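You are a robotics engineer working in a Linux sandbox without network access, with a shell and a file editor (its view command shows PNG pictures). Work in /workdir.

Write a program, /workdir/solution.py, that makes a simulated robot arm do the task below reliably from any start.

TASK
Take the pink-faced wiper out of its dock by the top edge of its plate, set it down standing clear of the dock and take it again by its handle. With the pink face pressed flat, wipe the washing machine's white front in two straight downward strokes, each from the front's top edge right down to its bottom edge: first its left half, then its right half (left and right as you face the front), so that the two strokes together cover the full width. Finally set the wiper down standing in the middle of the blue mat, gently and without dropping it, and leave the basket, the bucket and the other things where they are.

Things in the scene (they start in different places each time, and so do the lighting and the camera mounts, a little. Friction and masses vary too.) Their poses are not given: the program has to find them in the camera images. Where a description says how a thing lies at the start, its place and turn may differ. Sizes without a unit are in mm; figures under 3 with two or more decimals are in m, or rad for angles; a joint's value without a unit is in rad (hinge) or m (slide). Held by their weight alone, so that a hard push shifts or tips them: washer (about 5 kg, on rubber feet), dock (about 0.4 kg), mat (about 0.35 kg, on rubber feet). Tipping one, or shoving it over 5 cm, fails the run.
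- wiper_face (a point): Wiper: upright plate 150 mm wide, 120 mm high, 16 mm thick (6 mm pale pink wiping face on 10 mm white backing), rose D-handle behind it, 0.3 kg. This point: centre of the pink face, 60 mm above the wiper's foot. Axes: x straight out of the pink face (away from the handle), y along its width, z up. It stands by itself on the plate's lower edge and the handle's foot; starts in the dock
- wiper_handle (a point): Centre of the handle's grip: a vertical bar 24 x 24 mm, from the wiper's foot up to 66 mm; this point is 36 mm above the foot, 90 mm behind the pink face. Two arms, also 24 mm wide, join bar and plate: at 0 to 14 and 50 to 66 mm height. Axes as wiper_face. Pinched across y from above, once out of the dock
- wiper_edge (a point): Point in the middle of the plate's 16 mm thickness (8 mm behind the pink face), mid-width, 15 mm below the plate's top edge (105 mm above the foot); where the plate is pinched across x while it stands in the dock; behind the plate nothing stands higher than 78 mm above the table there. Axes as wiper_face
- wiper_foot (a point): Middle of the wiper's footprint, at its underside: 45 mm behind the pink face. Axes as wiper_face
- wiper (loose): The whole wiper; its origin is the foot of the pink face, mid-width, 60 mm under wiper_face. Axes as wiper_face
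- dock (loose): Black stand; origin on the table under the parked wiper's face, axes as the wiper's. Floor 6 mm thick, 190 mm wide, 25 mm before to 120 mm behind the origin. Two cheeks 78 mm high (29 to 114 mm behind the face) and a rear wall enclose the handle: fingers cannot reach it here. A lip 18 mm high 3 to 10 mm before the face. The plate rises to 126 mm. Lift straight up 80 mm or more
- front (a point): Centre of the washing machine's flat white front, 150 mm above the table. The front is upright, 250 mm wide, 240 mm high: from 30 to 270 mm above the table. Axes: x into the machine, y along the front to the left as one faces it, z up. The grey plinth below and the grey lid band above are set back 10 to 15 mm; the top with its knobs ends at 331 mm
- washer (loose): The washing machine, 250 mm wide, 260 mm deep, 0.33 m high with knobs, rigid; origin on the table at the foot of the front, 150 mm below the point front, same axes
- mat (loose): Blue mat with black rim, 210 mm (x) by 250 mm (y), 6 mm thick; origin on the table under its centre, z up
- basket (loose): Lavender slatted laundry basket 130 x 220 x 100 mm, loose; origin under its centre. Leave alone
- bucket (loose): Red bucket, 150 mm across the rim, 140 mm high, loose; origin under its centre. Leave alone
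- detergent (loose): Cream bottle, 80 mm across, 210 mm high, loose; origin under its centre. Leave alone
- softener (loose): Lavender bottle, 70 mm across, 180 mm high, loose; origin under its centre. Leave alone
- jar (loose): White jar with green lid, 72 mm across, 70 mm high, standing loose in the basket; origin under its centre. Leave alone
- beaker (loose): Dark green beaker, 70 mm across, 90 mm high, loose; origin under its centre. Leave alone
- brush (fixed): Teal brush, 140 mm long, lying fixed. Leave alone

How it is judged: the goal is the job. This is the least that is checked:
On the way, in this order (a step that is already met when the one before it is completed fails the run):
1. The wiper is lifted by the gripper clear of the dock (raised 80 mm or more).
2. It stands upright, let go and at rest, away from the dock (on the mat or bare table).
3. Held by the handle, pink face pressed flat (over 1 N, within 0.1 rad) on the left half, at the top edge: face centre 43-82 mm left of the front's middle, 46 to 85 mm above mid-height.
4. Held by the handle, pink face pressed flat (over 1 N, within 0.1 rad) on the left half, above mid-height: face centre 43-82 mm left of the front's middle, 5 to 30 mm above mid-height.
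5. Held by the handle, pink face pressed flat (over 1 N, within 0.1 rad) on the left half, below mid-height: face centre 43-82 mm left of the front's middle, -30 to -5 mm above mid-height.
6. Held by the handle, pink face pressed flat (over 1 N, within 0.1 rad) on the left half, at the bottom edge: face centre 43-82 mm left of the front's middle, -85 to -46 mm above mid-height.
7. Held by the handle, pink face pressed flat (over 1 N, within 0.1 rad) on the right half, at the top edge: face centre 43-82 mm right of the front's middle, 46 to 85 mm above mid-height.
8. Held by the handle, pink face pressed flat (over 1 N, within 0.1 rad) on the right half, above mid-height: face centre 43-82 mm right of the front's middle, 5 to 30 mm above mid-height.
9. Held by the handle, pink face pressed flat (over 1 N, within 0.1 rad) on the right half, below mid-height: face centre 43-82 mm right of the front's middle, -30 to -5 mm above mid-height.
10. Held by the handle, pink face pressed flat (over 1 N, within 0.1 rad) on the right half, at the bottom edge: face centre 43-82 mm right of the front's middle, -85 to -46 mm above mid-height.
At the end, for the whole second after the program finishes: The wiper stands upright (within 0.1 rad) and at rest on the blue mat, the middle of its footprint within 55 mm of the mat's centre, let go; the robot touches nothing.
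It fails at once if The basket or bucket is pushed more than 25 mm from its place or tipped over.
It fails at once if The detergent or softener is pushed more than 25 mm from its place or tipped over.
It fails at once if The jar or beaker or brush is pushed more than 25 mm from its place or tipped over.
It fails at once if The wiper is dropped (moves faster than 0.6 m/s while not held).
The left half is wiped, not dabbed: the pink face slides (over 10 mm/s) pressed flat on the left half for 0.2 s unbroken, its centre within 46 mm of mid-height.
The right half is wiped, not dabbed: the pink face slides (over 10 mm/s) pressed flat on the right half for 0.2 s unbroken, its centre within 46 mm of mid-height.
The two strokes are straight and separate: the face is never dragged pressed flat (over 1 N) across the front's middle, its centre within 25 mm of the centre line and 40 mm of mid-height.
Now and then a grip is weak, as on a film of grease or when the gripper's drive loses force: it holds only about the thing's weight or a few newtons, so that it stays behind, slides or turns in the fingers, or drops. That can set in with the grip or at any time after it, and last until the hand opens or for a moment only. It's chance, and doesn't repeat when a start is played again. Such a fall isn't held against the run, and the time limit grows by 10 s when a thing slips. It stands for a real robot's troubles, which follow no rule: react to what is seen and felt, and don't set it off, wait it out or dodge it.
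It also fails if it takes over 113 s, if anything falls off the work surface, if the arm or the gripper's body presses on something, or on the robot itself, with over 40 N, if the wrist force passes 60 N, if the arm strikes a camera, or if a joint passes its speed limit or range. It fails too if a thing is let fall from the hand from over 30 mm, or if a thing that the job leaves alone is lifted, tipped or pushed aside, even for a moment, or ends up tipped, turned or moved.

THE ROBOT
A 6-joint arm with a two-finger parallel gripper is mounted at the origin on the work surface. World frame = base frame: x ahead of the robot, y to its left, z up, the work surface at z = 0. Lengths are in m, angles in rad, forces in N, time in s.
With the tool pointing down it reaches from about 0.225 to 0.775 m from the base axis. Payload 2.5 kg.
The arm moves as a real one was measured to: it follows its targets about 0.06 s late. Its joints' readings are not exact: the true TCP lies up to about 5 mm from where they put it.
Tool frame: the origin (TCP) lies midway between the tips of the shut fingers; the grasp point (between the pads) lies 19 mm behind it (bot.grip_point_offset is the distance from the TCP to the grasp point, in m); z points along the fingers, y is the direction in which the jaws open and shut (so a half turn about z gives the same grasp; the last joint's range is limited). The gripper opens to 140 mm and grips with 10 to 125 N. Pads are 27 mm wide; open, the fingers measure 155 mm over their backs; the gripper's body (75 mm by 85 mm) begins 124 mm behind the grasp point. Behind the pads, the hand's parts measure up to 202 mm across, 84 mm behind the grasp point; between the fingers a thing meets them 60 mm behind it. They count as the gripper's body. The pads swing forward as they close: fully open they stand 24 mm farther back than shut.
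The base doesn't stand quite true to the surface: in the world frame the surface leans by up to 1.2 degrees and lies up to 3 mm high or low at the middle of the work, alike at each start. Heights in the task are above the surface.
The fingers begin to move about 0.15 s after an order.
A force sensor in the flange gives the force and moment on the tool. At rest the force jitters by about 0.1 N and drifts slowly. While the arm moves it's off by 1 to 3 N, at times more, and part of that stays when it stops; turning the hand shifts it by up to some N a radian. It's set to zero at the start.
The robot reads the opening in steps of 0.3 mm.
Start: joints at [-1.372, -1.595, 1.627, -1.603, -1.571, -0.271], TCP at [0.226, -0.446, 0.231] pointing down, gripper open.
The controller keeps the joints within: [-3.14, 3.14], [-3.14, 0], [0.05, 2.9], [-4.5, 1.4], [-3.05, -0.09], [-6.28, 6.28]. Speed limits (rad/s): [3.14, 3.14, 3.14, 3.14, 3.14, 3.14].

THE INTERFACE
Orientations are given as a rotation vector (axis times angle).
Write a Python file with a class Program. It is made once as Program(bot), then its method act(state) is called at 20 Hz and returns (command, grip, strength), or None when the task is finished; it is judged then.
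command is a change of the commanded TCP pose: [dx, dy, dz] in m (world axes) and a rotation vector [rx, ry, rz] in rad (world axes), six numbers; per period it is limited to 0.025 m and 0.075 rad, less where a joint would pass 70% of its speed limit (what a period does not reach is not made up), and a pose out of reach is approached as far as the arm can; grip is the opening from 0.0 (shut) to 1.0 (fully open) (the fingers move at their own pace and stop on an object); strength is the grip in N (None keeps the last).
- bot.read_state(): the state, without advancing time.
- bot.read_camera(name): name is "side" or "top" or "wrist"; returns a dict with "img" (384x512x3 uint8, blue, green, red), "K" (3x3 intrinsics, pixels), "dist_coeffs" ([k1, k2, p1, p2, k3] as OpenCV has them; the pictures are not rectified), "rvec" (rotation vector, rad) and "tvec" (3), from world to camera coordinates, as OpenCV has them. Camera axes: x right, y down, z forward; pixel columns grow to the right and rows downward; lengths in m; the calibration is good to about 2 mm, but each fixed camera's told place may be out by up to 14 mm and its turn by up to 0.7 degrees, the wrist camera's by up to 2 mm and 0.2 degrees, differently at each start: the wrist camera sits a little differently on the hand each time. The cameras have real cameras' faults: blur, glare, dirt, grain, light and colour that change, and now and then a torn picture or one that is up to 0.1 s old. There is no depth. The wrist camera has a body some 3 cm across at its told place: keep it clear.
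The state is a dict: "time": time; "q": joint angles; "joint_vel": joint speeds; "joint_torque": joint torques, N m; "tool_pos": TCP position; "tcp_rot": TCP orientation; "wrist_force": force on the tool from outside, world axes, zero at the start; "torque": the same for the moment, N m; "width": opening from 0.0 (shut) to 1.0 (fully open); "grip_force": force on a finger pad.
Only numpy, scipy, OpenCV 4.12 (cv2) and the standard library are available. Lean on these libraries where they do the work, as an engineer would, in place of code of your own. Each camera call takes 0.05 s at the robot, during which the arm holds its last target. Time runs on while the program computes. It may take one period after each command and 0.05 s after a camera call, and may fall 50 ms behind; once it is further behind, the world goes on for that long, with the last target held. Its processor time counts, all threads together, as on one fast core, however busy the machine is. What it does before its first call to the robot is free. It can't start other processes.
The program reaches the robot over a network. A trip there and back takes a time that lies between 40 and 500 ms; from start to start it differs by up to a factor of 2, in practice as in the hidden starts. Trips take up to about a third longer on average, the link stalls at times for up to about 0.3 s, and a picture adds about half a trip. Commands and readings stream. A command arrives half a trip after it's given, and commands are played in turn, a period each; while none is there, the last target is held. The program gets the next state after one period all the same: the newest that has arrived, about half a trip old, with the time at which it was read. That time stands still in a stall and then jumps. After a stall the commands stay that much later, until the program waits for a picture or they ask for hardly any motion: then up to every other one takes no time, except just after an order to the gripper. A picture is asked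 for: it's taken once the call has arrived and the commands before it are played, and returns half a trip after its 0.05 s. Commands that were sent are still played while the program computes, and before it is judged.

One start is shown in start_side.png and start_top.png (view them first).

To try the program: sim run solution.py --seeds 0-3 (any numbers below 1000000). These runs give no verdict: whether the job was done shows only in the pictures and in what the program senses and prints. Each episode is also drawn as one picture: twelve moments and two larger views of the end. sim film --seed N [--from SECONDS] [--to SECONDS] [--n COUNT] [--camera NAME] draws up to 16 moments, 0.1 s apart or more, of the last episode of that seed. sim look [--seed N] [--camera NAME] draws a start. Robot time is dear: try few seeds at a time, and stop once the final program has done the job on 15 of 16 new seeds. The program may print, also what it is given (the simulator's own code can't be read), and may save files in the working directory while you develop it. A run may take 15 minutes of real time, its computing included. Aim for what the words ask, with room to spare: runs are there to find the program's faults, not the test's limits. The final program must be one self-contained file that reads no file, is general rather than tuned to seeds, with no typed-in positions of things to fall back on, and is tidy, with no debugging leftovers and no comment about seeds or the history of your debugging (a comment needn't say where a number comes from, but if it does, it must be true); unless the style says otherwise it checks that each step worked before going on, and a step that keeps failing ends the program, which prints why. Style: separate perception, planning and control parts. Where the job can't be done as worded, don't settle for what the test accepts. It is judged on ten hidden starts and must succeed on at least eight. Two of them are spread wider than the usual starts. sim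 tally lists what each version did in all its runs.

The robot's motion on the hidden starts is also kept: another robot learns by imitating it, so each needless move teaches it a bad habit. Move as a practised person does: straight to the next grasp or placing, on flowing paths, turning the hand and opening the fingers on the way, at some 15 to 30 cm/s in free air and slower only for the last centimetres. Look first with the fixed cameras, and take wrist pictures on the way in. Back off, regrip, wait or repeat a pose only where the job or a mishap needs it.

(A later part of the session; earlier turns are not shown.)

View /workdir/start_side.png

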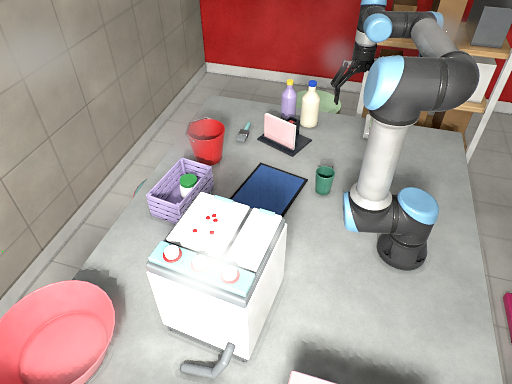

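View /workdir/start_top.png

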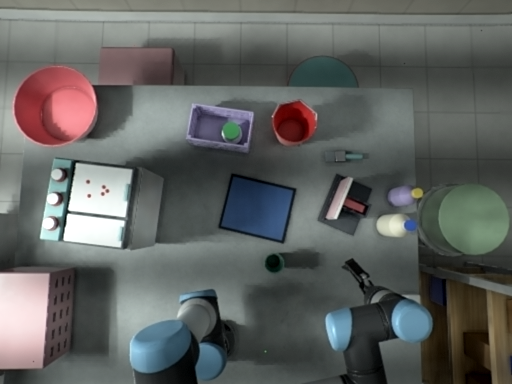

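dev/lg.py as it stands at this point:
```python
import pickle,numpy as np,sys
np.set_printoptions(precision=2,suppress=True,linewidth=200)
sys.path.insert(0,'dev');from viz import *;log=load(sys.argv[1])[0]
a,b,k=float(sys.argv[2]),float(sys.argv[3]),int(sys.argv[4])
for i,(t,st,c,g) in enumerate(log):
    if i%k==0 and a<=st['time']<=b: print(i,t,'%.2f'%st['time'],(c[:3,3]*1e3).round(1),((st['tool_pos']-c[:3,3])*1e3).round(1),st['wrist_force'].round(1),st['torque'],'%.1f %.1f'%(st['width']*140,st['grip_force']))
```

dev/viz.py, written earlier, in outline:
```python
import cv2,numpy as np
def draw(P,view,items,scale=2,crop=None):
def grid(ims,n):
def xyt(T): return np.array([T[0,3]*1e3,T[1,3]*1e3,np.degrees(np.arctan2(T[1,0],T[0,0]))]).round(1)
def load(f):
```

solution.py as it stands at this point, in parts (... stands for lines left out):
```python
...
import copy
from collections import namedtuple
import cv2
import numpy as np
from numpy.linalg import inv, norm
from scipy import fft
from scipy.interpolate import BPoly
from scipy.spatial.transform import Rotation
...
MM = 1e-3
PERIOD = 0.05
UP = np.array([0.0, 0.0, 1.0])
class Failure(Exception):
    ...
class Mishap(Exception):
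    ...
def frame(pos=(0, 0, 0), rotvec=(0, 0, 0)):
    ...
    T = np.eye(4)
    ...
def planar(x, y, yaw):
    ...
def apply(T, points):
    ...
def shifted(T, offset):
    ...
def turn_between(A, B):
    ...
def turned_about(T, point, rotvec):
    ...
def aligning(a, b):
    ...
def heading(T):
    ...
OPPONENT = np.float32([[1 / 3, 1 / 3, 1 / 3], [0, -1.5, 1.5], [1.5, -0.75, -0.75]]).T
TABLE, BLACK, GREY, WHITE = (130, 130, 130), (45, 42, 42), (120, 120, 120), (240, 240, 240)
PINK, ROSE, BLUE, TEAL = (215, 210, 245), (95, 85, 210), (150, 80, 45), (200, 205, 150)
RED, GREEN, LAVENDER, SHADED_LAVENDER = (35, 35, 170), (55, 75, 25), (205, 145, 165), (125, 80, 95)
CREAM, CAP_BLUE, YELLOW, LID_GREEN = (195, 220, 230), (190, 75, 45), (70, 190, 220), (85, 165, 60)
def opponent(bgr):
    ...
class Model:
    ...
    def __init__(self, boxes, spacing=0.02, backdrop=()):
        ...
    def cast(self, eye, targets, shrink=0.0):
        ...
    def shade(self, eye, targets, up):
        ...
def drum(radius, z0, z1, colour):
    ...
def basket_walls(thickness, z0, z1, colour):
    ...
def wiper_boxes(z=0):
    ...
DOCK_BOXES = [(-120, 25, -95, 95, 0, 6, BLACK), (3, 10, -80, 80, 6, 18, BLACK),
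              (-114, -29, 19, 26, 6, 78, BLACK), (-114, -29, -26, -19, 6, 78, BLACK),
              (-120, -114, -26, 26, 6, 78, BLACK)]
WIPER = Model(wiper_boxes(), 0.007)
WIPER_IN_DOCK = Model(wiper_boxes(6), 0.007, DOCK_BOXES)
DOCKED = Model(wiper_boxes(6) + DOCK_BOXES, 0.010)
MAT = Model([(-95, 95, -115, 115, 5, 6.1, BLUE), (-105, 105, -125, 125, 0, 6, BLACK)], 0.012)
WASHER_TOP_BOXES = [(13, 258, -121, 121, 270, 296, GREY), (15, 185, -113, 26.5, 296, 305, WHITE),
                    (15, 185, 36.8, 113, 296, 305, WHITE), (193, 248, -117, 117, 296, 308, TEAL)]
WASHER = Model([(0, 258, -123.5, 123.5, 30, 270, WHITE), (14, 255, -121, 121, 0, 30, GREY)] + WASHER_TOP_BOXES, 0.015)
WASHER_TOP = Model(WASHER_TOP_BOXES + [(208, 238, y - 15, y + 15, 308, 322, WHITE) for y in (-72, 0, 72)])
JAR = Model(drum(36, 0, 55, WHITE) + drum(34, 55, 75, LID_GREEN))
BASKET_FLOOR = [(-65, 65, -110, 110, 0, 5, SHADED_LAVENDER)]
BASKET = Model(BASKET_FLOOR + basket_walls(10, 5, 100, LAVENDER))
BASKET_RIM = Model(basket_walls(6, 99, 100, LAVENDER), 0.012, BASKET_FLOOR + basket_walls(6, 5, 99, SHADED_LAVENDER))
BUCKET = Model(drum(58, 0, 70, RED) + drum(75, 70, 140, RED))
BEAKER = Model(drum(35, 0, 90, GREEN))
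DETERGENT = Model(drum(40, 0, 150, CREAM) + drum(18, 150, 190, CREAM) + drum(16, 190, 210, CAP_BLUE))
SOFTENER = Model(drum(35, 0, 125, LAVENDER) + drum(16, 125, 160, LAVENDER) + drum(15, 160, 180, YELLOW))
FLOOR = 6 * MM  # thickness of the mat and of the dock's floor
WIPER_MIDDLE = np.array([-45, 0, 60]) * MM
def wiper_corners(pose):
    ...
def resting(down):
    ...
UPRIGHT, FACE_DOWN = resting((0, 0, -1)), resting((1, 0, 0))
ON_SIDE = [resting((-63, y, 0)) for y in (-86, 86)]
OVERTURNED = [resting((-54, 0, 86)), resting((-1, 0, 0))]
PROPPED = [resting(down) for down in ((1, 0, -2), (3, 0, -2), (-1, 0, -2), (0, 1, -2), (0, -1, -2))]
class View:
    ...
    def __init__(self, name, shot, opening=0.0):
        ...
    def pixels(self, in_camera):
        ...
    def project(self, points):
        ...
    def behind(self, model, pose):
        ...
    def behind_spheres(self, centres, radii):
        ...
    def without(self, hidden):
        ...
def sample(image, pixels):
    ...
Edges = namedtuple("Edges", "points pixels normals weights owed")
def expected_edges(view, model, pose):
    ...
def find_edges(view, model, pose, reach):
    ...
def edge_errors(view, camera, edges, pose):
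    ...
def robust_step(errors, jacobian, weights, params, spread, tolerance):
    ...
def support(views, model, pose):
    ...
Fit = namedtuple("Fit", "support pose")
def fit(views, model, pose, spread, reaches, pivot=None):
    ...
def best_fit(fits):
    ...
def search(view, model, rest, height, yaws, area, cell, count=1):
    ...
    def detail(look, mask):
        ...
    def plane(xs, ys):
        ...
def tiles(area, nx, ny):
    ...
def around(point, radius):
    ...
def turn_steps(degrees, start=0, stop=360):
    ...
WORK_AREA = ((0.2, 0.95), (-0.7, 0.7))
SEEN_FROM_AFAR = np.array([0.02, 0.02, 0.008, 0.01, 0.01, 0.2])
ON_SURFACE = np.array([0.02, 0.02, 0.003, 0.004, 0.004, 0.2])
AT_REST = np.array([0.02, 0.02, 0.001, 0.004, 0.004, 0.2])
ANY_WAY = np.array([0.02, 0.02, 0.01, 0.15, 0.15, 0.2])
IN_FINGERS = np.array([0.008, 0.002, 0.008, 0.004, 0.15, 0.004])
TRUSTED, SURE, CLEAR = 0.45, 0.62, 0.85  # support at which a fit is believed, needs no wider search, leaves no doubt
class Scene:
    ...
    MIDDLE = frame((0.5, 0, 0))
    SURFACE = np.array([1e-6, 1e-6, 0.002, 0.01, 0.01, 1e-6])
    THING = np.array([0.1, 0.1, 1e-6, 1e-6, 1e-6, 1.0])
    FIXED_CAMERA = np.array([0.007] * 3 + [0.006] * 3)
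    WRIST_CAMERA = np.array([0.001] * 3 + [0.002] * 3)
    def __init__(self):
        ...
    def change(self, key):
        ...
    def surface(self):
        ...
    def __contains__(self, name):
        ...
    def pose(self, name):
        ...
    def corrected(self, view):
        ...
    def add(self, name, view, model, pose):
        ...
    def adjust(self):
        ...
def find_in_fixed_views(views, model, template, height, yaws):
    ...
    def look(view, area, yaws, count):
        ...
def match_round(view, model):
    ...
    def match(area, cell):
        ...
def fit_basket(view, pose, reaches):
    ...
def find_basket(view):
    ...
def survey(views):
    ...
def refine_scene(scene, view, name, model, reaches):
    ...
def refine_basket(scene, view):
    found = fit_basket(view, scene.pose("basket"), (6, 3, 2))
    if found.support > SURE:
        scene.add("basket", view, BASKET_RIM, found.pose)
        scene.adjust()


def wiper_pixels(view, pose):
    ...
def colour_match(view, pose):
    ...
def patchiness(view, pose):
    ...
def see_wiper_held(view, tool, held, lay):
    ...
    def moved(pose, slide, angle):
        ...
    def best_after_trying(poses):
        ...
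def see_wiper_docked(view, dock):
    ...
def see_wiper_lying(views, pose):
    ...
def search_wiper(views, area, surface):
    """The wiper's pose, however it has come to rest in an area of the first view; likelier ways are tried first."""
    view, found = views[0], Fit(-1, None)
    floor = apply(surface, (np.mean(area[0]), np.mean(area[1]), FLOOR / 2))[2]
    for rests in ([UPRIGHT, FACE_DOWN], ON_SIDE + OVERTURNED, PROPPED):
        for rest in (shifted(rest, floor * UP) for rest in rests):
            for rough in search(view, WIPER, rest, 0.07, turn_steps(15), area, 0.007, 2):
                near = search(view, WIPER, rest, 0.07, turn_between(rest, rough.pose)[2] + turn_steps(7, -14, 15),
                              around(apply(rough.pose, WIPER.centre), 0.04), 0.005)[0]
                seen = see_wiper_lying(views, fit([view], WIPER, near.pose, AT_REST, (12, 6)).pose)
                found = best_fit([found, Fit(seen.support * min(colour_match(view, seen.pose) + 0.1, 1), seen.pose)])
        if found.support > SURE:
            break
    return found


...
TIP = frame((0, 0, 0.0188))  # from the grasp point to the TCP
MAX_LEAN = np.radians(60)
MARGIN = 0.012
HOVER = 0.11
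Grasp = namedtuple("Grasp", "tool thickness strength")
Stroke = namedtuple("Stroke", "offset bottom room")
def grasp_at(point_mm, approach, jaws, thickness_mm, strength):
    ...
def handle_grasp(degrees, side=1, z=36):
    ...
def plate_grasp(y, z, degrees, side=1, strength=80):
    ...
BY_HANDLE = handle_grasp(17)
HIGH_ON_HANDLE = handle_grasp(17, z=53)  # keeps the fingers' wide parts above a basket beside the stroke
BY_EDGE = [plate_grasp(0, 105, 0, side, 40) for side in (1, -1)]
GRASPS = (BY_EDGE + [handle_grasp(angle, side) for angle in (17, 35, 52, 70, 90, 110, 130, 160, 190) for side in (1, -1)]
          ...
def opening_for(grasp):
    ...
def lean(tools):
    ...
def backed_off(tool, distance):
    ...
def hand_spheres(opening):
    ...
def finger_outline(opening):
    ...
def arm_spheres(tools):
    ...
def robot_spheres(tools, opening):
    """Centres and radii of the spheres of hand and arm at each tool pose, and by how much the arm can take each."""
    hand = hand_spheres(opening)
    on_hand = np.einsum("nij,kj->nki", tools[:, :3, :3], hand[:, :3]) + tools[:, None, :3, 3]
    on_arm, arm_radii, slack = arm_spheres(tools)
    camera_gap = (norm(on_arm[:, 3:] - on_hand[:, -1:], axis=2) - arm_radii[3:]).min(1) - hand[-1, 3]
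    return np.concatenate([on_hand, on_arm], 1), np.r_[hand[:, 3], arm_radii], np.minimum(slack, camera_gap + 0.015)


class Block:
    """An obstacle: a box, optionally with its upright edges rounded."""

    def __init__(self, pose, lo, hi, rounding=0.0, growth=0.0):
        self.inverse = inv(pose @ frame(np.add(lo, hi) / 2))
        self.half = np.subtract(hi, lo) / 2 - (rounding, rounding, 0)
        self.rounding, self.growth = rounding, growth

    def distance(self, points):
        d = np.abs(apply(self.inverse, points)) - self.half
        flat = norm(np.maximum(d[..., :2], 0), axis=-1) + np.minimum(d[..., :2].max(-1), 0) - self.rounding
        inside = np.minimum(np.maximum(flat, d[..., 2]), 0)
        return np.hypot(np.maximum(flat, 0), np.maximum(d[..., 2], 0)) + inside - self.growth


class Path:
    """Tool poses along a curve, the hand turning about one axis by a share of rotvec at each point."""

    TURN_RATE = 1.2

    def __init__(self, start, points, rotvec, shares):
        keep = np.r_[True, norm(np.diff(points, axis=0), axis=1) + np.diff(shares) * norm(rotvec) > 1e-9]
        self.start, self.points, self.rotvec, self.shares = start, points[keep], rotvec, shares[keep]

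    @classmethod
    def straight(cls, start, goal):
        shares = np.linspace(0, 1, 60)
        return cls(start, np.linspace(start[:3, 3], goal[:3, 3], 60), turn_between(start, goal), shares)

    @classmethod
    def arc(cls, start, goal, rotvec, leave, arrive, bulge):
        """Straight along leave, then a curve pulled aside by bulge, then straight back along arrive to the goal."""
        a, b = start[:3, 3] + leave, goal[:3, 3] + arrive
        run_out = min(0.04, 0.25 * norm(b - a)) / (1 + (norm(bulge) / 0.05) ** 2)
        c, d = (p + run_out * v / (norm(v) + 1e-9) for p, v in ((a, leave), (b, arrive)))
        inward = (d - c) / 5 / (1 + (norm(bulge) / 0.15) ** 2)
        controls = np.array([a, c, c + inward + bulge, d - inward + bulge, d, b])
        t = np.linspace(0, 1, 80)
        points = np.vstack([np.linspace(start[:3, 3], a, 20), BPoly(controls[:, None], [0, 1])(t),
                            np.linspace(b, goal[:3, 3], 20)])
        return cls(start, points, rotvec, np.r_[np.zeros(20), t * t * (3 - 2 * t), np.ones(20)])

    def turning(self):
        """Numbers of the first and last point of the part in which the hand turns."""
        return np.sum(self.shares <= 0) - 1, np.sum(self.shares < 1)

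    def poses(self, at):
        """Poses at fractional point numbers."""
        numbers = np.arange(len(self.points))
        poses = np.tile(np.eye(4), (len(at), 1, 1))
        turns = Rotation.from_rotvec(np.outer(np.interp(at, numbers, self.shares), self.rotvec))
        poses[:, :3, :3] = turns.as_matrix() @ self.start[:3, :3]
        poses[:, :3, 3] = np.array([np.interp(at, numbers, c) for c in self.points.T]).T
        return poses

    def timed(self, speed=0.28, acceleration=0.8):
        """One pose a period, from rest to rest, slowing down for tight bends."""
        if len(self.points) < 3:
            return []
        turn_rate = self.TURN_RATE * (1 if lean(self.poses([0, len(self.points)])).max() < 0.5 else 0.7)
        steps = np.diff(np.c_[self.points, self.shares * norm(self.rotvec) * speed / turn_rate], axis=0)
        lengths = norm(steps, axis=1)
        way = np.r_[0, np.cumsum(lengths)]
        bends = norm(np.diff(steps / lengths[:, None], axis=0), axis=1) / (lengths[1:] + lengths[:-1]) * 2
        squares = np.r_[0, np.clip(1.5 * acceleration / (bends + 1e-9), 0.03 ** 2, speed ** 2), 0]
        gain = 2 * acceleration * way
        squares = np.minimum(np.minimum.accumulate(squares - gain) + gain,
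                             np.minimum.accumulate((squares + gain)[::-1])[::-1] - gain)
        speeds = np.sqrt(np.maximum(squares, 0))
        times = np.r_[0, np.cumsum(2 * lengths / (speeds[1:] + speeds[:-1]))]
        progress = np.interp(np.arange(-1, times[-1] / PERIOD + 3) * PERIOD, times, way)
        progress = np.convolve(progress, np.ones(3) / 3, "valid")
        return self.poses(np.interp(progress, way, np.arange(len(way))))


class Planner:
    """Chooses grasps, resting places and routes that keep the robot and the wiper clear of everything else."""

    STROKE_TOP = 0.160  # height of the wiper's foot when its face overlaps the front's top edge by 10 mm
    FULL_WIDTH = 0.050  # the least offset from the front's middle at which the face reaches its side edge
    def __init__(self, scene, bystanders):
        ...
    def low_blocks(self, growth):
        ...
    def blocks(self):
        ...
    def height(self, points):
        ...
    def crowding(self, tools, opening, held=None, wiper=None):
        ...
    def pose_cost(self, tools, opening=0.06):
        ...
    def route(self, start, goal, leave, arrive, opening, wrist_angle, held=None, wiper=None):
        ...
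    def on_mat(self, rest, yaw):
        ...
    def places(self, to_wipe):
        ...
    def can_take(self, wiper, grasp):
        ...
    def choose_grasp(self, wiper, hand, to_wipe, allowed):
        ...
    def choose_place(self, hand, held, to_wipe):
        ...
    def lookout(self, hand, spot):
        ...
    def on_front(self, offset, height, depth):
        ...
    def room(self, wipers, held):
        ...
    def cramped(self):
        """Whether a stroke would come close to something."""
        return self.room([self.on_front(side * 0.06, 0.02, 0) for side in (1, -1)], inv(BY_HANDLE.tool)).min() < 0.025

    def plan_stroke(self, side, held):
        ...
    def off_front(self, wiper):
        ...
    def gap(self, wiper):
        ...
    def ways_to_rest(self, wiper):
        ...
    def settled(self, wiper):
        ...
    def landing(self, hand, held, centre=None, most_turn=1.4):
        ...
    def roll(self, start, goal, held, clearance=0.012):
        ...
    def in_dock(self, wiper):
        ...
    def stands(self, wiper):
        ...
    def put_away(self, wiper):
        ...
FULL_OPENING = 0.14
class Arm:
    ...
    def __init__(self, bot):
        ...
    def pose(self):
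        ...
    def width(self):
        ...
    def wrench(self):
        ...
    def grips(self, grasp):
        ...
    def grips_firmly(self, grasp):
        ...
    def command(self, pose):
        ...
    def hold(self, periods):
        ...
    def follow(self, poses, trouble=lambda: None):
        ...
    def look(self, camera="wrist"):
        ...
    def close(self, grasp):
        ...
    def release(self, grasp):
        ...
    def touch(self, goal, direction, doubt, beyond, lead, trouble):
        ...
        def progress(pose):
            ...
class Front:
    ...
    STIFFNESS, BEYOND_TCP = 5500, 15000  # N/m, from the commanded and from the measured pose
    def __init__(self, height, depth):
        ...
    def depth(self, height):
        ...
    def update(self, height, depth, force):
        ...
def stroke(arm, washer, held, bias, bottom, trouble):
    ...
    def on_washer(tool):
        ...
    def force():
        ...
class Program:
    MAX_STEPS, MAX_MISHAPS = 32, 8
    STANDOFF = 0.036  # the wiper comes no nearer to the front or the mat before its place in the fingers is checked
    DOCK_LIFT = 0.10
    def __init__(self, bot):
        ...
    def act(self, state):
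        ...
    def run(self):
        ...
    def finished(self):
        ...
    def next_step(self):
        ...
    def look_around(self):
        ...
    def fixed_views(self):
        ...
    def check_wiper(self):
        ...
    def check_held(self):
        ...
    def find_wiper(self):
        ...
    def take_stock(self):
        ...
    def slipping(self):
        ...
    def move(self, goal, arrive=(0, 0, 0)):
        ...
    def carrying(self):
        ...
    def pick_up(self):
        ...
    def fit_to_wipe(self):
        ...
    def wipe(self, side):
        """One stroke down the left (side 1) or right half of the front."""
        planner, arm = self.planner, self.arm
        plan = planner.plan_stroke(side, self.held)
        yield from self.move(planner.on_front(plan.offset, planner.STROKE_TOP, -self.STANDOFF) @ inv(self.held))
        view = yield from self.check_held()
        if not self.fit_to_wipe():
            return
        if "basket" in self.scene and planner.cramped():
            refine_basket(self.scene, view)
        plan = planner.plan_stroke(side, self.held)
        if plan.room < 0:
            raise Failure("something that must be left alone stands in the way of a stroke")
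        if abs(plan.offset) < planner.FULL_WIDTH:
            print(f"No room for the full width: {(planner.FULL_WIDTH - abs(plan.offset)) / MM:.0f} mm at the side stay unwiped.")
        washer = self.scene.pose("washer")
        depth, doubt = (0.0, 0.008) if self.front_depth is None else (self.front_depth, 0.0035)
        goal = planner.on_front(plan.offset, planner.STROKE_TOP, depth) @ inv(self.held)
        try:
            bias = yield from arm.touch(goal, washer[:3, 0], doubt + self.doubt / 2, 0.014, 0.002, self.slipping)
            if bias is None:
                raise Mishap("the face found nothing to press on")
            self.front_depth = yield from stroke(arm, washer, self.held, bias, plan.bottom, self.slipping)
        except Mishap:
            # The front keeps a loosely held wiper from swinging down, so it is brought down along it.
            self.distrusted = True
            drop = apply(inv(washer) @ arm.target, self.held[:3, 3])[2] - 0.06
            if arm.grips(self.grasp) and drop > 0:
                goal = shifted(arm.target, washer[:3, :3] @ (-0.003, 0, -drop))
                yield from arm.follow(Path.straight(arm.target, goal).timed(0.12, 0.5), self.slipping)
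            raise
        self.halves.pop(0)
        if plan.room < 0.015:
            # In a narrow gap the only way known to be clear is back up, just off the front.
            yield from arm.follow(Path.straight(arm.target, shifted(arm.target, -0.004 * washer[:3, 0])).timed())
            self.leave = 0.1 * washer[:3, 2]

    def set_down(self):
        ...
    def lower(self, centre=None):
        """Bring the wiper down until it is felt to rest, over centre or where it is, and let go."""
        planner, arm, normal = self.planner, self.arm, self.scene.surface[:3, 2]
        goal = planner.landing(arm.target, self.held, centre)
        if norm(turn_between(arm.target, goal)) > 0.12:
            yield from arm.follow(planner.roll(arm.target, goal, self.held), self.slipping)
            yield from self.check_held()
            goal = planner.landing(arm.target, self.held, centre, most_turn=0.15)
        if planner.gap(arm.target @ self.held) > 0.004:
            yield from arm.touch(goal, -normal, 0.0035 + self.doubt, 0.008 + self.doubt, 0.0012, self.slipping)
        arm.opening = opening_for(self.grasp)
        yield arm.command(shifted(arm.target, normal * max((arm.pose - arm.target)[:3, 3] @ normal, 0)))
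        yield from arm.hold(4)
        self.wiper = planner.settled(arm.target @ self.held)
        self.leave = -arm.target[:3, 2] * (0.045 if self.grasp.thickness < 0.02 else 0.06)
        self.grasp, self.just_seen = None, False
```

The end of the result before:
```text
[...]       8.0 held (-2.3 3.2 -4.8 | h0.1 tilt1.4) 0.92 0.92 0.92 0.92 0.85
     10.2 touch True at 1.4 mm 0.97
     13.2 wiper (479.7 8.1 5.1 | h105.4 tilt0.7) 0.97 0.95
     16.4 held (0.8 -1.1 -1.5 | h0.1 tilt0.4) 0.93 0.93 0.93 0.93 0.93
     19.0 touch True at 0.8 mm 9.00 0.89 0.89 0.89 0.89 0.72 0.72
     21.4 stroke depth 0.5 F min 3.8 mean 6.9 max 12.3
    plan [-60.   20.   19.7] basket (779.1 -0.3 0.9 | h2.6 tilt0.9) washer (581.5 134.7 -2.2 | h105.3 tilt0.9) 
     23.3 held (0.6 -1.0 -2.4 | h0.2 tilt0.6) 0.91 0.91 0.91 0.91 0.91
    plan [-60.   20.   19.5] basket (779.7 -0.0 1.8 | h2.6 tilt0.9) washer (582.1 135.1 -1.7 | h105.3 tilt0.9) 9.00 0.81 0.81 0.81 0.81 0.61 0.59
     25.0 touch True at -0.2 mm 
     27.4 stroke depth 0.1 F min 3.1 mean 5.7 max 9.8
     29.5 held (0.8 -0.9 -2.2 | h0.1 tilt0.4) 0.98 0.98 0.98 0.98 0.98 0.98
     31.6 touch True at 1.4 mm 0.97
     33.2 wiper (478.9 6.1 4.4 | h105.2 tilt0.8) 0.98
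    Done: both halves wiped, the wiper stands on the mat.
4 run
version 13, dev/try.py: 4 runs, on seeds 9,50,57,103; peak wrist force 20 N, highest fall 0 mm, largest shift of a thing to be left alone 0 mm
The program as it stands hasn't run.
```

```bash
cd /workdir && python3 dev/lg.py data/r50.pk 3.8 10.2 4 | cut -c1-130; cat > dev/t18.py <<'E'
import sys;sys.path[:0]=['dev','.']
import solution as P
from viz import *
ims=[]
for f in (103,57,50):
    log,sh=load(f'data/r{f}.pk');sc,by=P.survey([P.View(x[1],x[2]) for x in sh[:2]]);W=log[-1][3]['washer'];B=W@P.inv(sc.pose('washer'))@sc.pose('basket')
    for x in sh:
        if x[1]=='wrist' and x[5]['held'] is not None and x[3]['tool_pos'][2]>.16 and x[3]['grip_force']>60:
            tool=P.frame(x[3]['tool_pos'],x[3]['tcp_rot']);w=P.View(x[1],x[2],x[3]['width']*.14).behind(P.WIPER,tool@x[5]['held'])
            h=P.fit_basket(w,B,(6,3,2));print(f,h.support,xyt(h.pose),xyt(B));ims.append(draw(P,w,[(P.BASKET_RIM,h.pose),(P.WASHER,W)],1.25))
cv2.imwrite('pics/z.png',grid(ims[::2]+ims[1::2],3))
E
python3 dev/t18.py; sim film --seed 57 --from 23 --to 27.5 --n 16 --camera wrist
```

View /workdir/pics/z.png

```text
56 close 3.92 [ 411.5 -383.4   95. ] [-0.  0. -0.] [ 1.9 -2.9  0. ] [-0.09 -0.08 -0.09] 47.9 0.0
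60 set_down 4.12 [ 411.5 -383.4   97.1] [ 0.1 -0.2 -2. ] [ 1.8 -2.8  1.5] [-0.13 -0.07 -0.08] 14.5 41.3
64 set_down 4.33 [ 411.4 -383.1  113.2] [  0.1  -0.4 -18.1] [ 1.6 -3.2 -1.8] [-0.21 -0.16 -0.09] 15.6 11.8
68 touch 4.53 [ 411.3 -383.   114.5] [  0.   -0.1 -12. ] [ 0.5 -2.3 -1.3] [-0.29  0.03 -0.04] 15.9 5.3
72 touch 5.19 [ 407.1 -382.   109.2] [ 4.3 -1.1  5.5] [ 1.6 -3.1  0.9] [-0.21 -0.07 -0.09] 15.6 5.9
76 touch 5.39 [ 406.  -381.8  107.5] [ 3.5 -0.9  4.6] [ 1.7 -2.3  1.1] [-0.03 -0.19 -0.1 ] 15.6 6.2
80 touch 5.56 [ 406.  -381.8  106.7] [0.  0.2 1.3] [ 1.9 -1.6 -0.1] [ 0.12 -0.06 -0.09] 15.6 6.8
84 touch 5.80 [ 406.  -381.8  105.5] [0.  0.1 1.2] [ 1.5 -1.8 -0.2] [ 0.04  0.   -0.07] 15.6 7.1
88 touch 5.99 [ 406.  -381.8  105. ] [0.1 0.1 1.2] [ 1.9 -2.1  0.2] [ 0.08 -0.01 -0.08] 15.6 6.0
92 touch 6.17 [ 406.  -381.8  104.3] [0.  0.1 1.2] [ 1.7 -2.6  0.5] [ 0.08 -0.01 -0.07] 15.6 6.0
96 touch 6.35 [ 406.  -381.9  103.5] [0.  0.1 1.2] [ 2.3 -2.4  0.3] [ 0.04 -0.04 -0.11] 15.6 6.0
100 touch 6.59 [ 406.  -381.9  102.7] [0.1 0.1 1.2] [ 1.6 -2.3 -0. ] [ 0.05 -0.02 -0.08] 15.6 6.0
104 touch 6.76 [ 406.  -381.9  102.1] [0.  0.1 1.2] [ 1.4 -1.8 -0. ] [ 0.1  -0.01 -0.08] 15.6 6.0
108 touch 6.94 [ 406.  -381.9  101.3] [0.1 0.1 1.2] [ 1.5 -1.8  0.2] [ 0.1   0.   -0.05] 15.6 6.0
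112 touch 7.20 [ 406.  -381.9  100.7] [0.  0.1 1.2] [ 1.5 -2.3  0.8] [ 0.11  0.02 -0.05] 15.6 6.0
116 touch 7.40 [ 406.  -381.9   99.9] [0.1 0.1 1.2] [ 1.6 -1.6  0.9] [ 0.16 -0.01 -0.06] 15.6 6.0
120 touch 7.58 [ 406.  -381.9   99.1] [0.1 0.1 1.2] [ 1.3 -1.5  0.7] [ 0.14  0.02 -0.05] 15.6 6.0
124 touch 7.79 [ 406.1 -382.    98.3] [0.1 0.1 1.2] [ 1.  -1.1  1. ] [ 0.17 -0.   -0.04] 15.9 6.0
128 touch 8.00 [ 406.1 -382.    97.5] [0.1 0.1 1.2] [ 1.7 -1.2  0.5] [ 0.15 -0.02 -0.07] 15.9 6.0
132 touch 8.19 [ 406.1 -382.    96.7] [0.  0.1 1.2] [ 1.3 -1.8  0.3] [ 0.08  0.   -0.06] 15.9 6.0
136 touch 8.37 [ 406.1 -382.    96.1] [0.1 0.1 1.2] [ 1.7 -1.7 -0. ] [ 0.06 -0.01 -0.07] 15.9 6.0
140 touch 8.58 [ 406.1 -382.    95.2] [0.1 0.1 1.2] [ 1.5 -2.3  0.6] [ 0.09 -0.   -0.06] 15.9 6.0
144 touch 8.74 [ 406.1 -382.    94.7] [0.1 0.1 1.2] [ 1.4 -2.5  0.6] [ 0.03 -0.02 -0.08] 15.9 6.0
148 touch 8.99 [ 406.1 -382.    93.8] [0.1 0.1 1.2] [ 1.8 -2.4  0.3] [ 0.06 -0.01 -0.08] 15.9 6.0
152 touch 9.17 [ 406.1 -382.    93.2] [0.1 0.1 1.2] [ 2.1 -2.8  0.7] [ 0.04 -0.03 -0.1 ] 15.9 6.0
156 touch 9.40 [ 406.1 -382.1   92.4] [0.1 0.1 1.2] [ 1.9 -2.6  1.3] [ 0.06 -0.01 -0.07] 15.9 6.0
160 touch 9.60 [ 406.1 -382.1   91.6] [0.1 0.1 1.2] [ 1.3 -2.7  0.6] [ 0.03 -0.   -0.07] 15.9 6.0
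164 touch 9.80 [ 406.1 -382.1   91.4] [0.1 0.1 0.8] [ 1.6 -2.8  0.8] [ 0.06 -0.01 -0.05] 15.9 6.0
168 touch 9.99 [ 406.1 -382.1   91.7] [ 0.   0.  -0.2] [ 2.  -3.1  1.1] [ 0.04  0.   -0.08] 15.9 6.0
172 pick_up 10.20 [ 406.  -382.    93.5] [ 0.1 -0.  -2. ] [ 1.3 -3.4 -0.1] [-0.09  0.03 -0.06] 15.9 5.8
103 0.6909737408058629 [813.9  -8.3  15.9] [810.4  -8.7  15.9]
103 0.6167431855946053 [815.5  -7.9  16.2] [810.4  -8.7  15.9]
57 0.6891491114197534 [769.9 -48.7  -3.9] [767.9 -49.6  -4.1]
57 0.6418703465627235 [764.5 -48.1  -3.3] [767.9 -49.6  -4.1]
50 0.6169127114503478 [762.3  13.2  -2.8] [757.1  11.9  -2.5]
50 0.0 [749.8   5.2  -2.5] [757.1  11.9  -2.5]
picture: /workdir/pics/part_5_57.png
```

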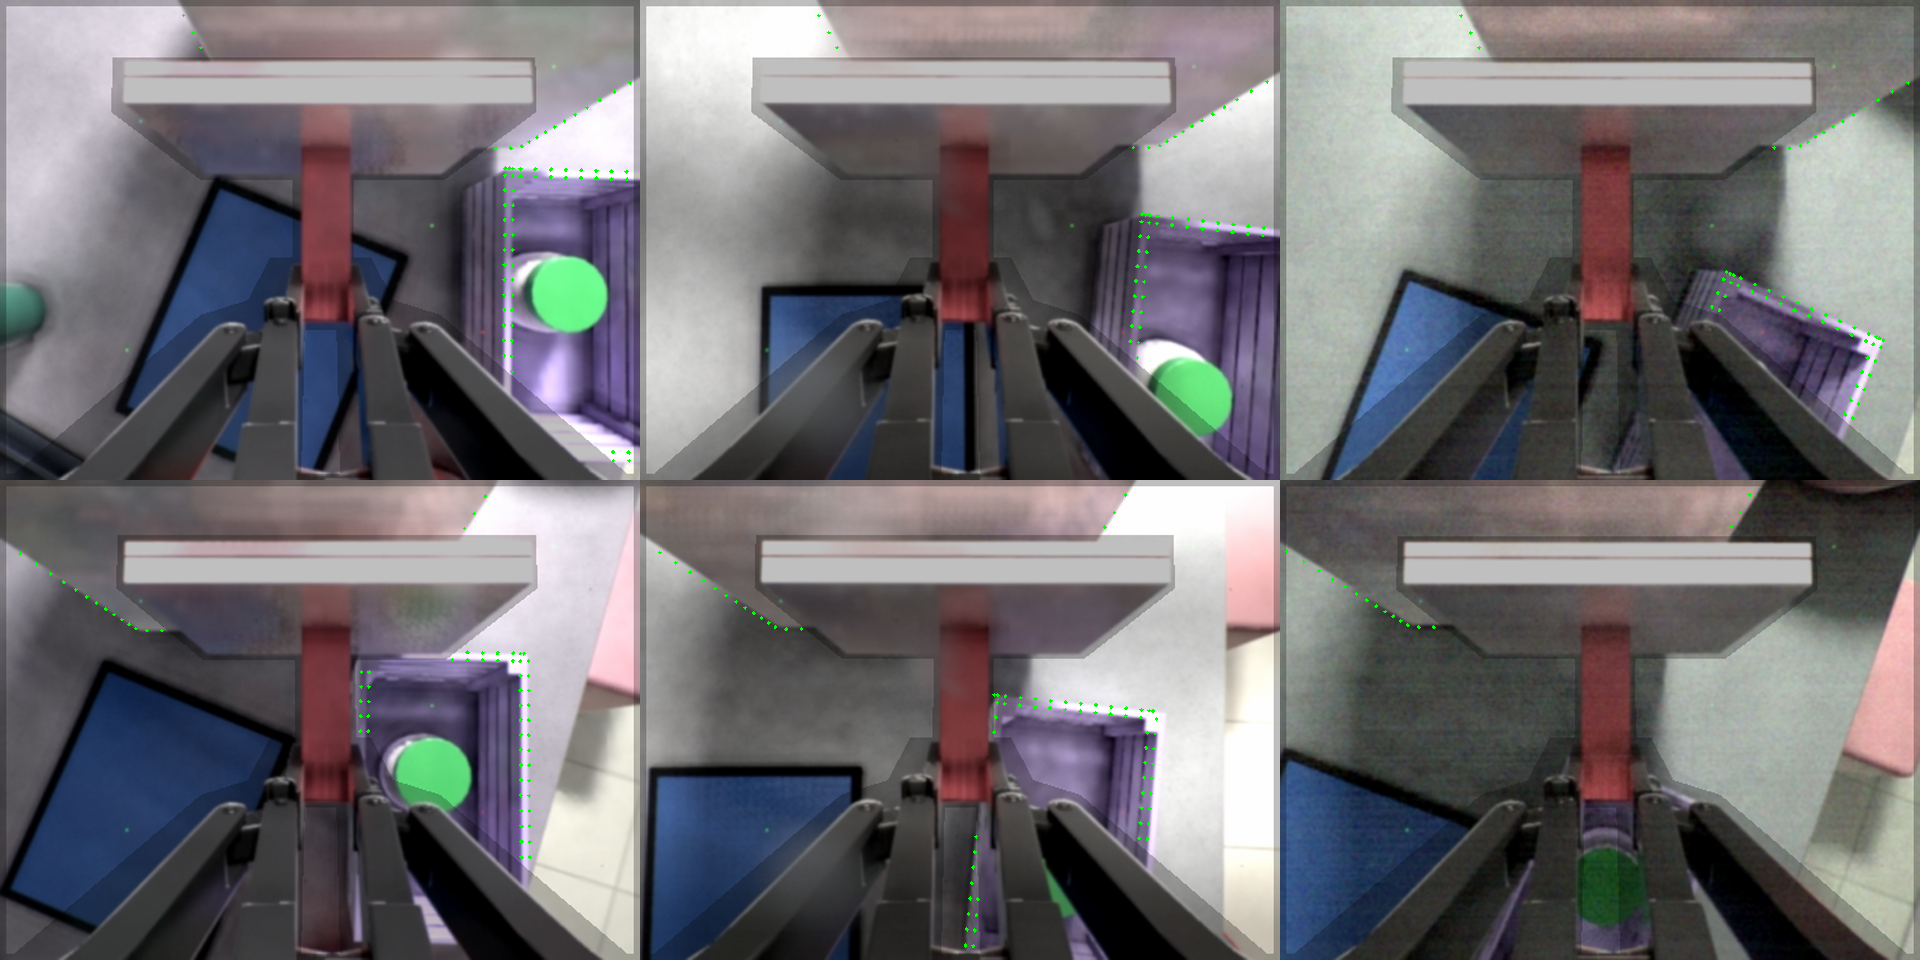

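```bash
cd /workdir && python3 - <<'E'
s=open('solution.py').read()
def rep(a,b):
    global s
    assert s.count(a)==1,(a,s.count(a));s=s.replace(a,b)
rep('''        if "basket" in self.scene and planner.cramped():
            refine_basket(self.scene, view)
''','''        if "basket" in self.scene and planner.cramped() and plan.room > planner.AMPLE_ROOM:
            refine_basket(self.scene, view)  # from the cramped half the hand would hide it
''')
rep('''inv(BY_HANDLE.tool)).min() < 0.025''','''inv(BY_HANDLE.tool)).min() < self.AMPLE_ROOM''')
rep('''        return self.room([self.on_front(side * 0.06, 0.02, 0) for side in (1, -1)], inv(BY_HANDLE.tool)).min() < self.AMPLE_ROOM''',
'''        ends = [self.on_front(side * 0.06, 0.02, 0) for side in (1, -1)]
        return self.room(ends, inv(BY_HANDLE.tool)).min() < self.AMPLE_ROOM''')
rep('''    FULL_WIDTH = 0.050''','''    AMPLE_ROOM = 0.025
    FULL_WIDTH = 0.050''')
rep('''    if found.support > SURE:
        scene.add("basket"''','''    if found.support > 0.55:
        scene.add("basket"''')
rep('''        if abs(plan.offset) < planner.FULL_WIDTH:
            print(f"No room for the full width: {(planner.FULL_WIDTH - abs(plan.offset)) / MM:.0f} mm at the side stay unwiped.")
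''','''        missed = round((planner.FULL_WIDTH - abs(plan.offset)) / MM)
        if missed > 0:
            print(f"There is no room to wipe the outermost {missed} mm of the front without touching something.")
''')
rep('''            yield from arm.touch(goal, -normal, 0.0035 + self.doubt, 0.008 + self.doubt, 0.0012, self.slipping)
''','''            beyond = 0.008 + self.doubt if arm.grips_firmly(self.grasp) else 0.0  # a weak grip cannot feel the contact
            yield from arm.touch(goal, -normal, 0.0035 + self.doubt, beyond, 0.0012, self.slipping)
''')
rep('''        """Bring the wiper down until it is felt to rest, over centre or where it is, and let go."""''','''        """Bring the wiper down until it rests, over centre or where it is, and let go."""''')
open('solution.py','w').write(s)
print([(i+1,len(l)) for i,l in enumerate(s.split('\n')) if len(l)>125])
E
sed -n '/^class Program/,$p' solution.py
```

View /workdir/pics/part_5_57.png

```text
[(134, 127), (673, 128)]
class Program:
    MAX_STEPS, MAX_MISHAPS = 32, 8
    STANDOFF = 0.036  # the wiper comes no nearer to the front or the mat before its place in the fingers is checked
    DOCK_LIFT = 0.10

    def __init__(self, bot):
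        self.arm = Arm(bot)
        self.scene = self.planner = None
        self.wiper = None  # its pose in the world when last seen or let go
        self.grasp = self.held = None  # while it is held: the grasp, and its pose in the tool frame
        self.doubt = 0.0  # how much sooner than usual a contact may come, because the last picture was poor
        self.leave = np.zeros(3)  # the straight move that takes the hand clear before it goes elsewhere
        self.halves = [1, -1]  # still to wipe: left, right
        self.front_depth = None  # where the front was felt, relative to where it was seen
        self.undocked = False  # the hand has lifted it clear of the dock
        self.lost = False  # it has fallen and must be looked for
        self.just_seen = False  # it has been measured at rest since the hand last made for it
        self.distrusted = False  # the present grip has let it slip, and serves only to put it down
        self.script = self.run()

    def act(self, state):
        if state["time"] >= self.arm.state["time"]:
            self.arm.state = state
        try:
            return next(self.script, None)
        except Failure as reason:
            print("Giving up:", reason)
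            return None

    def run(self):
        self.look_around()
        step, mishaps = self.next_step, 0
        for _ in range(self.MAX_STEPS):
            try:
                yield from step()
                step = self.next_step
            except Mishap as reason:
                print(f"At {self.arm.state['time']:.1f} s: {reason}.")
                step, mishaps = self.take_stock, mishaps + 1
                if mishaps > self.MAX_MISHAPS:
                    raise Failure(f"too many mishaps, the last being that {reason}") from None
            if self.finished():
                print("Done: both halves wiped, the wiper stands on the mat.")
                return
        raise Failure("taking the wiper and putting it down again gets the job no further")

    def finished(self):
        return not self.halves and self.just_seen and self.planner.put_away(self.wiper)

    def next_step(self):
        if self.lost:
            return self.find_wiper()
        if self.grasp is None:
            return self.pick_up()
        if self.halves and self.fit_to_wipe():
            return self.wipe(self.halves[0])
        return self.set_down()

    # ---- looking

    def look_around(self):
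        for _ in range(3):
            found = survey([View(name, self.arm.bot.read_camera(name)) for name in ("top", "side")])
            if found:
                self.scene, self.planner = found[0], Planner(*found)
                self.wiper = self.scene.pose("dock") @ frame((0, 0, FLOOR))
                return
        raise Failure("the fixed cameras do not show the washer, the docked wiper and the mat")

    def fixed_views(self):
        """Fresh pictures from the fixed cameras, without what the robot and the washer hide."""
        centres, radii, _ = robot_spheres(self.arm.target[None], self.arm.opening)
        top, side = (self.scene.corrected(View(name, self.arm.bot.read_camera(name))).behind_spheres(centres[0], radii)
                     for name in ("top", "side"))
        return [top, side.behind(WASHER, self.scene.pose("washer"))]

    def check_wiper(self):
        """Measure the lying wiper with the wrist camera, and what else that shows of the dock or the mat."""
        for _ in range(2):
            view = yield from self.arm.look()
            if self.planner.in_dock(self.wiper):
                refine_scene(self.scene, view, "dock", DOCKED, (24, 12, 6, 3, 2))
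                found = see_wiper_docked(view, self.scene.pose("dock"))
            else:
                found = see_wiper_lying([view], self.wiper)
            if found.support > TRUSTED and colour_match(view, found.pose) > 0.5:
                self.wiper, self.just_seen = found.pose, True
                if self.halves and self.undocked:
                    refine_scene(self.scene, view.behind(WIPER, self.wiper), "mat", MAT, (8, 4, 2))
                return
        raise Mishap("the wiper is not where it was expected")

    def check_held(self):
        """Measure the wiper's place in the fingers."""
        for _ in range(2):
            view = yield from self.arm.look()
            if not self.arm.grips(self.grasp):
                raise Mishap("the wiper has left the fingers")
            found = see_wiper_held(view, self.arm.pose, self.held, self.wiper)
            if found.support > 0.35:
                self.held = found.pose
                slip = np.abs(wiper_corners(self.held) - wiper_corners(inv(self.grasp.tool))).max()
                self.doubt = min(max(CLEAR - found.support, 0) * (0.008 + 2 * slip), 0.015)
                return view.behind(WIPER, self.arm.pose @ self.held)
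        raise Mishap("the wiper cannot be made out in the fingers")

    def find_wiper(self):
        """Look for the wiper where it was lost, and then wherever the fixed cameras suggest."""
        spot, surface = apply(self.wiper, WIPER_MIDDLE), self.scene.surface
        self.arm.opening = opening_for(BY_HANDLE)
        for attempt in range(4):
            yield from self.move(self.planner.lookout(self.arm.target, spot))
            view = yield from self.arm.look()
            found = see_wiper_docked(view, self.scene.pose("dock"))
            if found.support < TRUSTED or not self.planner.in_dock(found.pose) or colour_match(view, found.pose) < 0.5:
                views = self.fixed_views()
                found = search_wiper([view] + views, around(spot, 0.15), surface)
            if found.support > TRUSTED:
                self.wiper, self.lost, self.just_seen = found.pose, False, self.planner.stands(found.pose)
                return
            spot = apply(search_wiper(views[::(-1) ** attempt], around(spot, 0.3), surface).pose, WIPER_MIDDLE)
        raise Failure("the wiper cannot be found")

    def take_stock(self):
        """After a mishap: see whether the wiper is still held, and how."""
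        if self.grasp and self.arm.grips(self.grasp):
            yield from self.check_held()
            self.distrusted |= not self.arm.grips_firmly(self.grasp)
            wiper = self.arm.target @ self.held
            low = self.distrusted and self.planner.height(wiper_corners(wiper)).min() < 0.075
            if self.planner.in_dock(wiper) or (low and self.planner.can_take(self.planner.settled(wiper), self.grasp)):
                yield from self.lower()
        else:
            if self.grasp:
                self.wiper = self.arm.pose @ self.held
            self.grasp, self.lost, self.just_seen = None, True, False
            self.leave = -self.arm.target[:3, 2] * np.clip(0.16 - self.arm.target[2, 3], 0, 0.1)

    # ---- moving

    def slipping(self):
        if not self.arm.grips(self.grasp):
            return "the wiper has left the fingers"
        if not (self.distrusted or self.arm.grips_firmly(self.grasp)):
            return "the grip has gone weak"
        return None

    def move(self, goal, arrive=(0, 0, 0)):
        """Go to a tool pose by a clear route, coming in from goal + arrive."""
        start, leave, self.leave = self.arm.target, self.leave, np.zeros(3)
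        wrist_angle = self.arm.state["q"][5]
        if self.grasp:
            leave = leave + self.planner.off_front(start @ self.held)
            path = self.planner.route(start, goal, leave, arrive, self.grasp.thickness, wrist_angle, held=self.held)
            yield from self.arm.follow(path.timed(0.25, 0.7), self.carrying)
        else:
            path = self.planner.route(start, goal, leave, arrive, self.arm.opening, wrist_angle,
                                      wiper=None if self.lost else self.wiper)
            yield from self.arm.follow(path.timed())

    def carrying(self):
        reason = self.slipping()
        self.undocked |= not reason and self.planner.height((self.arm.pose @ self.held)[:3, 3]) > FLOOR + self.DOCK_LIFT
        return reason

    def pick_up(self):
        """Take the wiper: by the handle if it stands free, else so that it can be stood on the mat.

        It is looked at on the way in, and left alone if that shows the job to be done.
        """
        if self.undocked and self.planner.stands(self.wiper) and self.planner.can_take(self.wiper, BY_HANDLE):
            grasp = HIGH_ON_HANDLE if self.halves and self.planner.cramped() else BY_HANDLE
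        else:
            allowed = BY_EDGE if self.planner.in_dock(self.wiper) else GRASPS
            grasp = self.planner.choose_grasp(self.wiper, self.arm.target, bool(self.halves), allowed)
        self.arm.opening = opening_for(grasp)
        tool = self.wiper @ grasp.tool
        hover = backed_off(tool, HOVER)
        if not self.just_seen or norm(turn_between(self.arm.target, tool)) > 0.5:
            yield from self.move(hover)
            yield from self.check_wiper()
            if self.finished() or norm(turn_between(tool, self.wiper @ grasp.tool)) > 0.25:
                return
            tool = self.wiper @ grasp.tool
        self.just_seen = False
        yield from self.move(tool, arrive=-0.07 * tool[:3, 2])
        yield from self.arm.close(grasp)
        self.grasp, self.held, self.distrusted = grasp, inv(grasp.tool), False
        near_dock = norm((self.wiper - self.scene.pose("dock"))[:2, 3]) < 0.15
        self.leave = self.scene.surface[:3, 2] * (self.DOCK_LIFT if near_dock or not self.undocked else 0.012)

    def fit_to_wipe(self):
        """Whether the wiper sits firmly in the fingers, by the handle's bar and little turned."""
        turn = turn_between(BY_HANDLE.tool, inv(self.held))
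        grip = inv(TIP @ self.held)[:3, 3]
        return (self.undocked and not self.distrusted
                and norm(turn - (0, -0.075, 0)) < 0.175 and norm(grip - (-0.09, 0, 0.042)) < 0.02)

    def wipe(self, side):
        """One stroke down the left (side 1) or right half of the front."""
        planner, arm = self.planner, self.arm
        plan = planner.plan_stroke(side, self.held)
        yield from self.move(planner.on_front(plan.offset, planner.STROKE_TOP, -self.STANDOFF) @ inv(self.held))
        view = yield from self.check_held()
        if not self.fit_to_wipe():
            return
        if "basket" in self.scene and planner.cramped() and plan.room > planner.AMPLE_ROOM:
            refine_basket(self.scene, view)  # from the cramped half the hand would hide it
        plan = planner.plan_stroke(side, self.held)
        if plan.room < 0:
            raise Failure("something that must be left alone stands in the way of a stroke")
        missed = round((planner.FULL_WIDTH - abs(plan.offset)) / MM)
        if missed > 0:
            print(f"There is no room to wipe the outermost {missed} mm of the front without touching something.")
        washer = self.scene.pose("washer")
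        depth, doubt = (0.0, 0.008) if self.front_depth is None else (self.front_depth, 0.0035)
        goal = planner.on_front(plan.offset, planner.STROKE_TOP, depth) @ inv(self.held)
        try:
            bias = yield from arm.touch(goal, washer[:3, 0], doubt + self.doubt / 2, 0.014, 0.002, self.slipping)
            if bias is None:
                raise Mishap("the face found nothing to press on")
            self.front_depth = yield from stroke(arm, washer, self.held, bias, plan.bottom, self.slipping)
        except Mishap:
            # The front keeps a loosely held wiper from swinging down, so it is brought down along it.
            self.distrusted = True
            drop = apply(inv(washer) @ arm.target, self.held[:3, 3])[2] - 0.06
            if arm.grips(self.grasp) and drop > 0:
                goal = shifted(arm.target, washer[:3, :3] @ (-0.003, 0, -drop))
                yield from arm.follow(Path.straight(arm.target, goal).timed(0.12, 0.5), self.slipping)
            raise
        self.halves.pop(0)
        if plan.room < 0.015:
            # In a narrow gap the only way known to be clear is back up, just off the front.
            yield from arm.follow(Path.straight(arm.target, shifted(arm.target, -0.004 * washer[:3, 0])).timed())
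            self.leave = 0.1 * washer[:3, 2]

    def set_down(self):
        """Carry the wiper to the middle of the mat and put it down."""
        place = self.planner.choose_place(self.arm.target, self.held, bool(self.halves))
        above = shifted(place @ inv(self.held), self.STANDOFF * UP)
        yield from self.move(above, arrive=0.005 * UP * (self.arm.target[2, 3] + self.leave[2] > above[2, 3] + 0.02))
        view = yield from self.check_held()
        refine_scene(self.scene, view, "mat", MAT, (14, 8, 4, 2))
        yield from self.lower(self.scene.pose("mat")[:3, 3])

    def lower(self, centre=None):
        """Bring the wiper down until it rests, over centre or where it is, and let go."""
        planner, arm, normal = self.planner, self.arm, self.scene.surface[:3, 2]
        goal = planner.landing(arm.target, self.held, centre)
        if norm(turn_between(arm.target, goal)) > 0.12:
            yield from arm.follow(planner.roll(arm.target, goal, self.held), self.slipping)
            yield from self.check_held()
            goal = planner.landing(arm.target, self.held, centre, most_turn=0.15)
        if planner.gap(arm.target @ self.held) > 0.004:
            beyond = 0.008 + self.doubt if arm.grips_firmly(self.grasp) else 0.0  # a weak grip cannot feel the contact
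            yield from arm.touch(goal, -normal, 0.0035 + self.doubt, beyond, 0.0012, self.slipping)
        arm.opening = opening_for(self.grasp)
        yield arm.command(shifted(arm.target, normal * max((arm.pose - arm.target)[:3, 3] @ normal, 0)))
        yield from arm.hold(4)
        self.wiper = planner.settled(arm.target @ self.held)
        self.leave = -arm.target[:3, 2] * (0.045 if self.grasp.thickness < 0.02 else 0.06)
        self.grasp, self.just_seen = None, False
```

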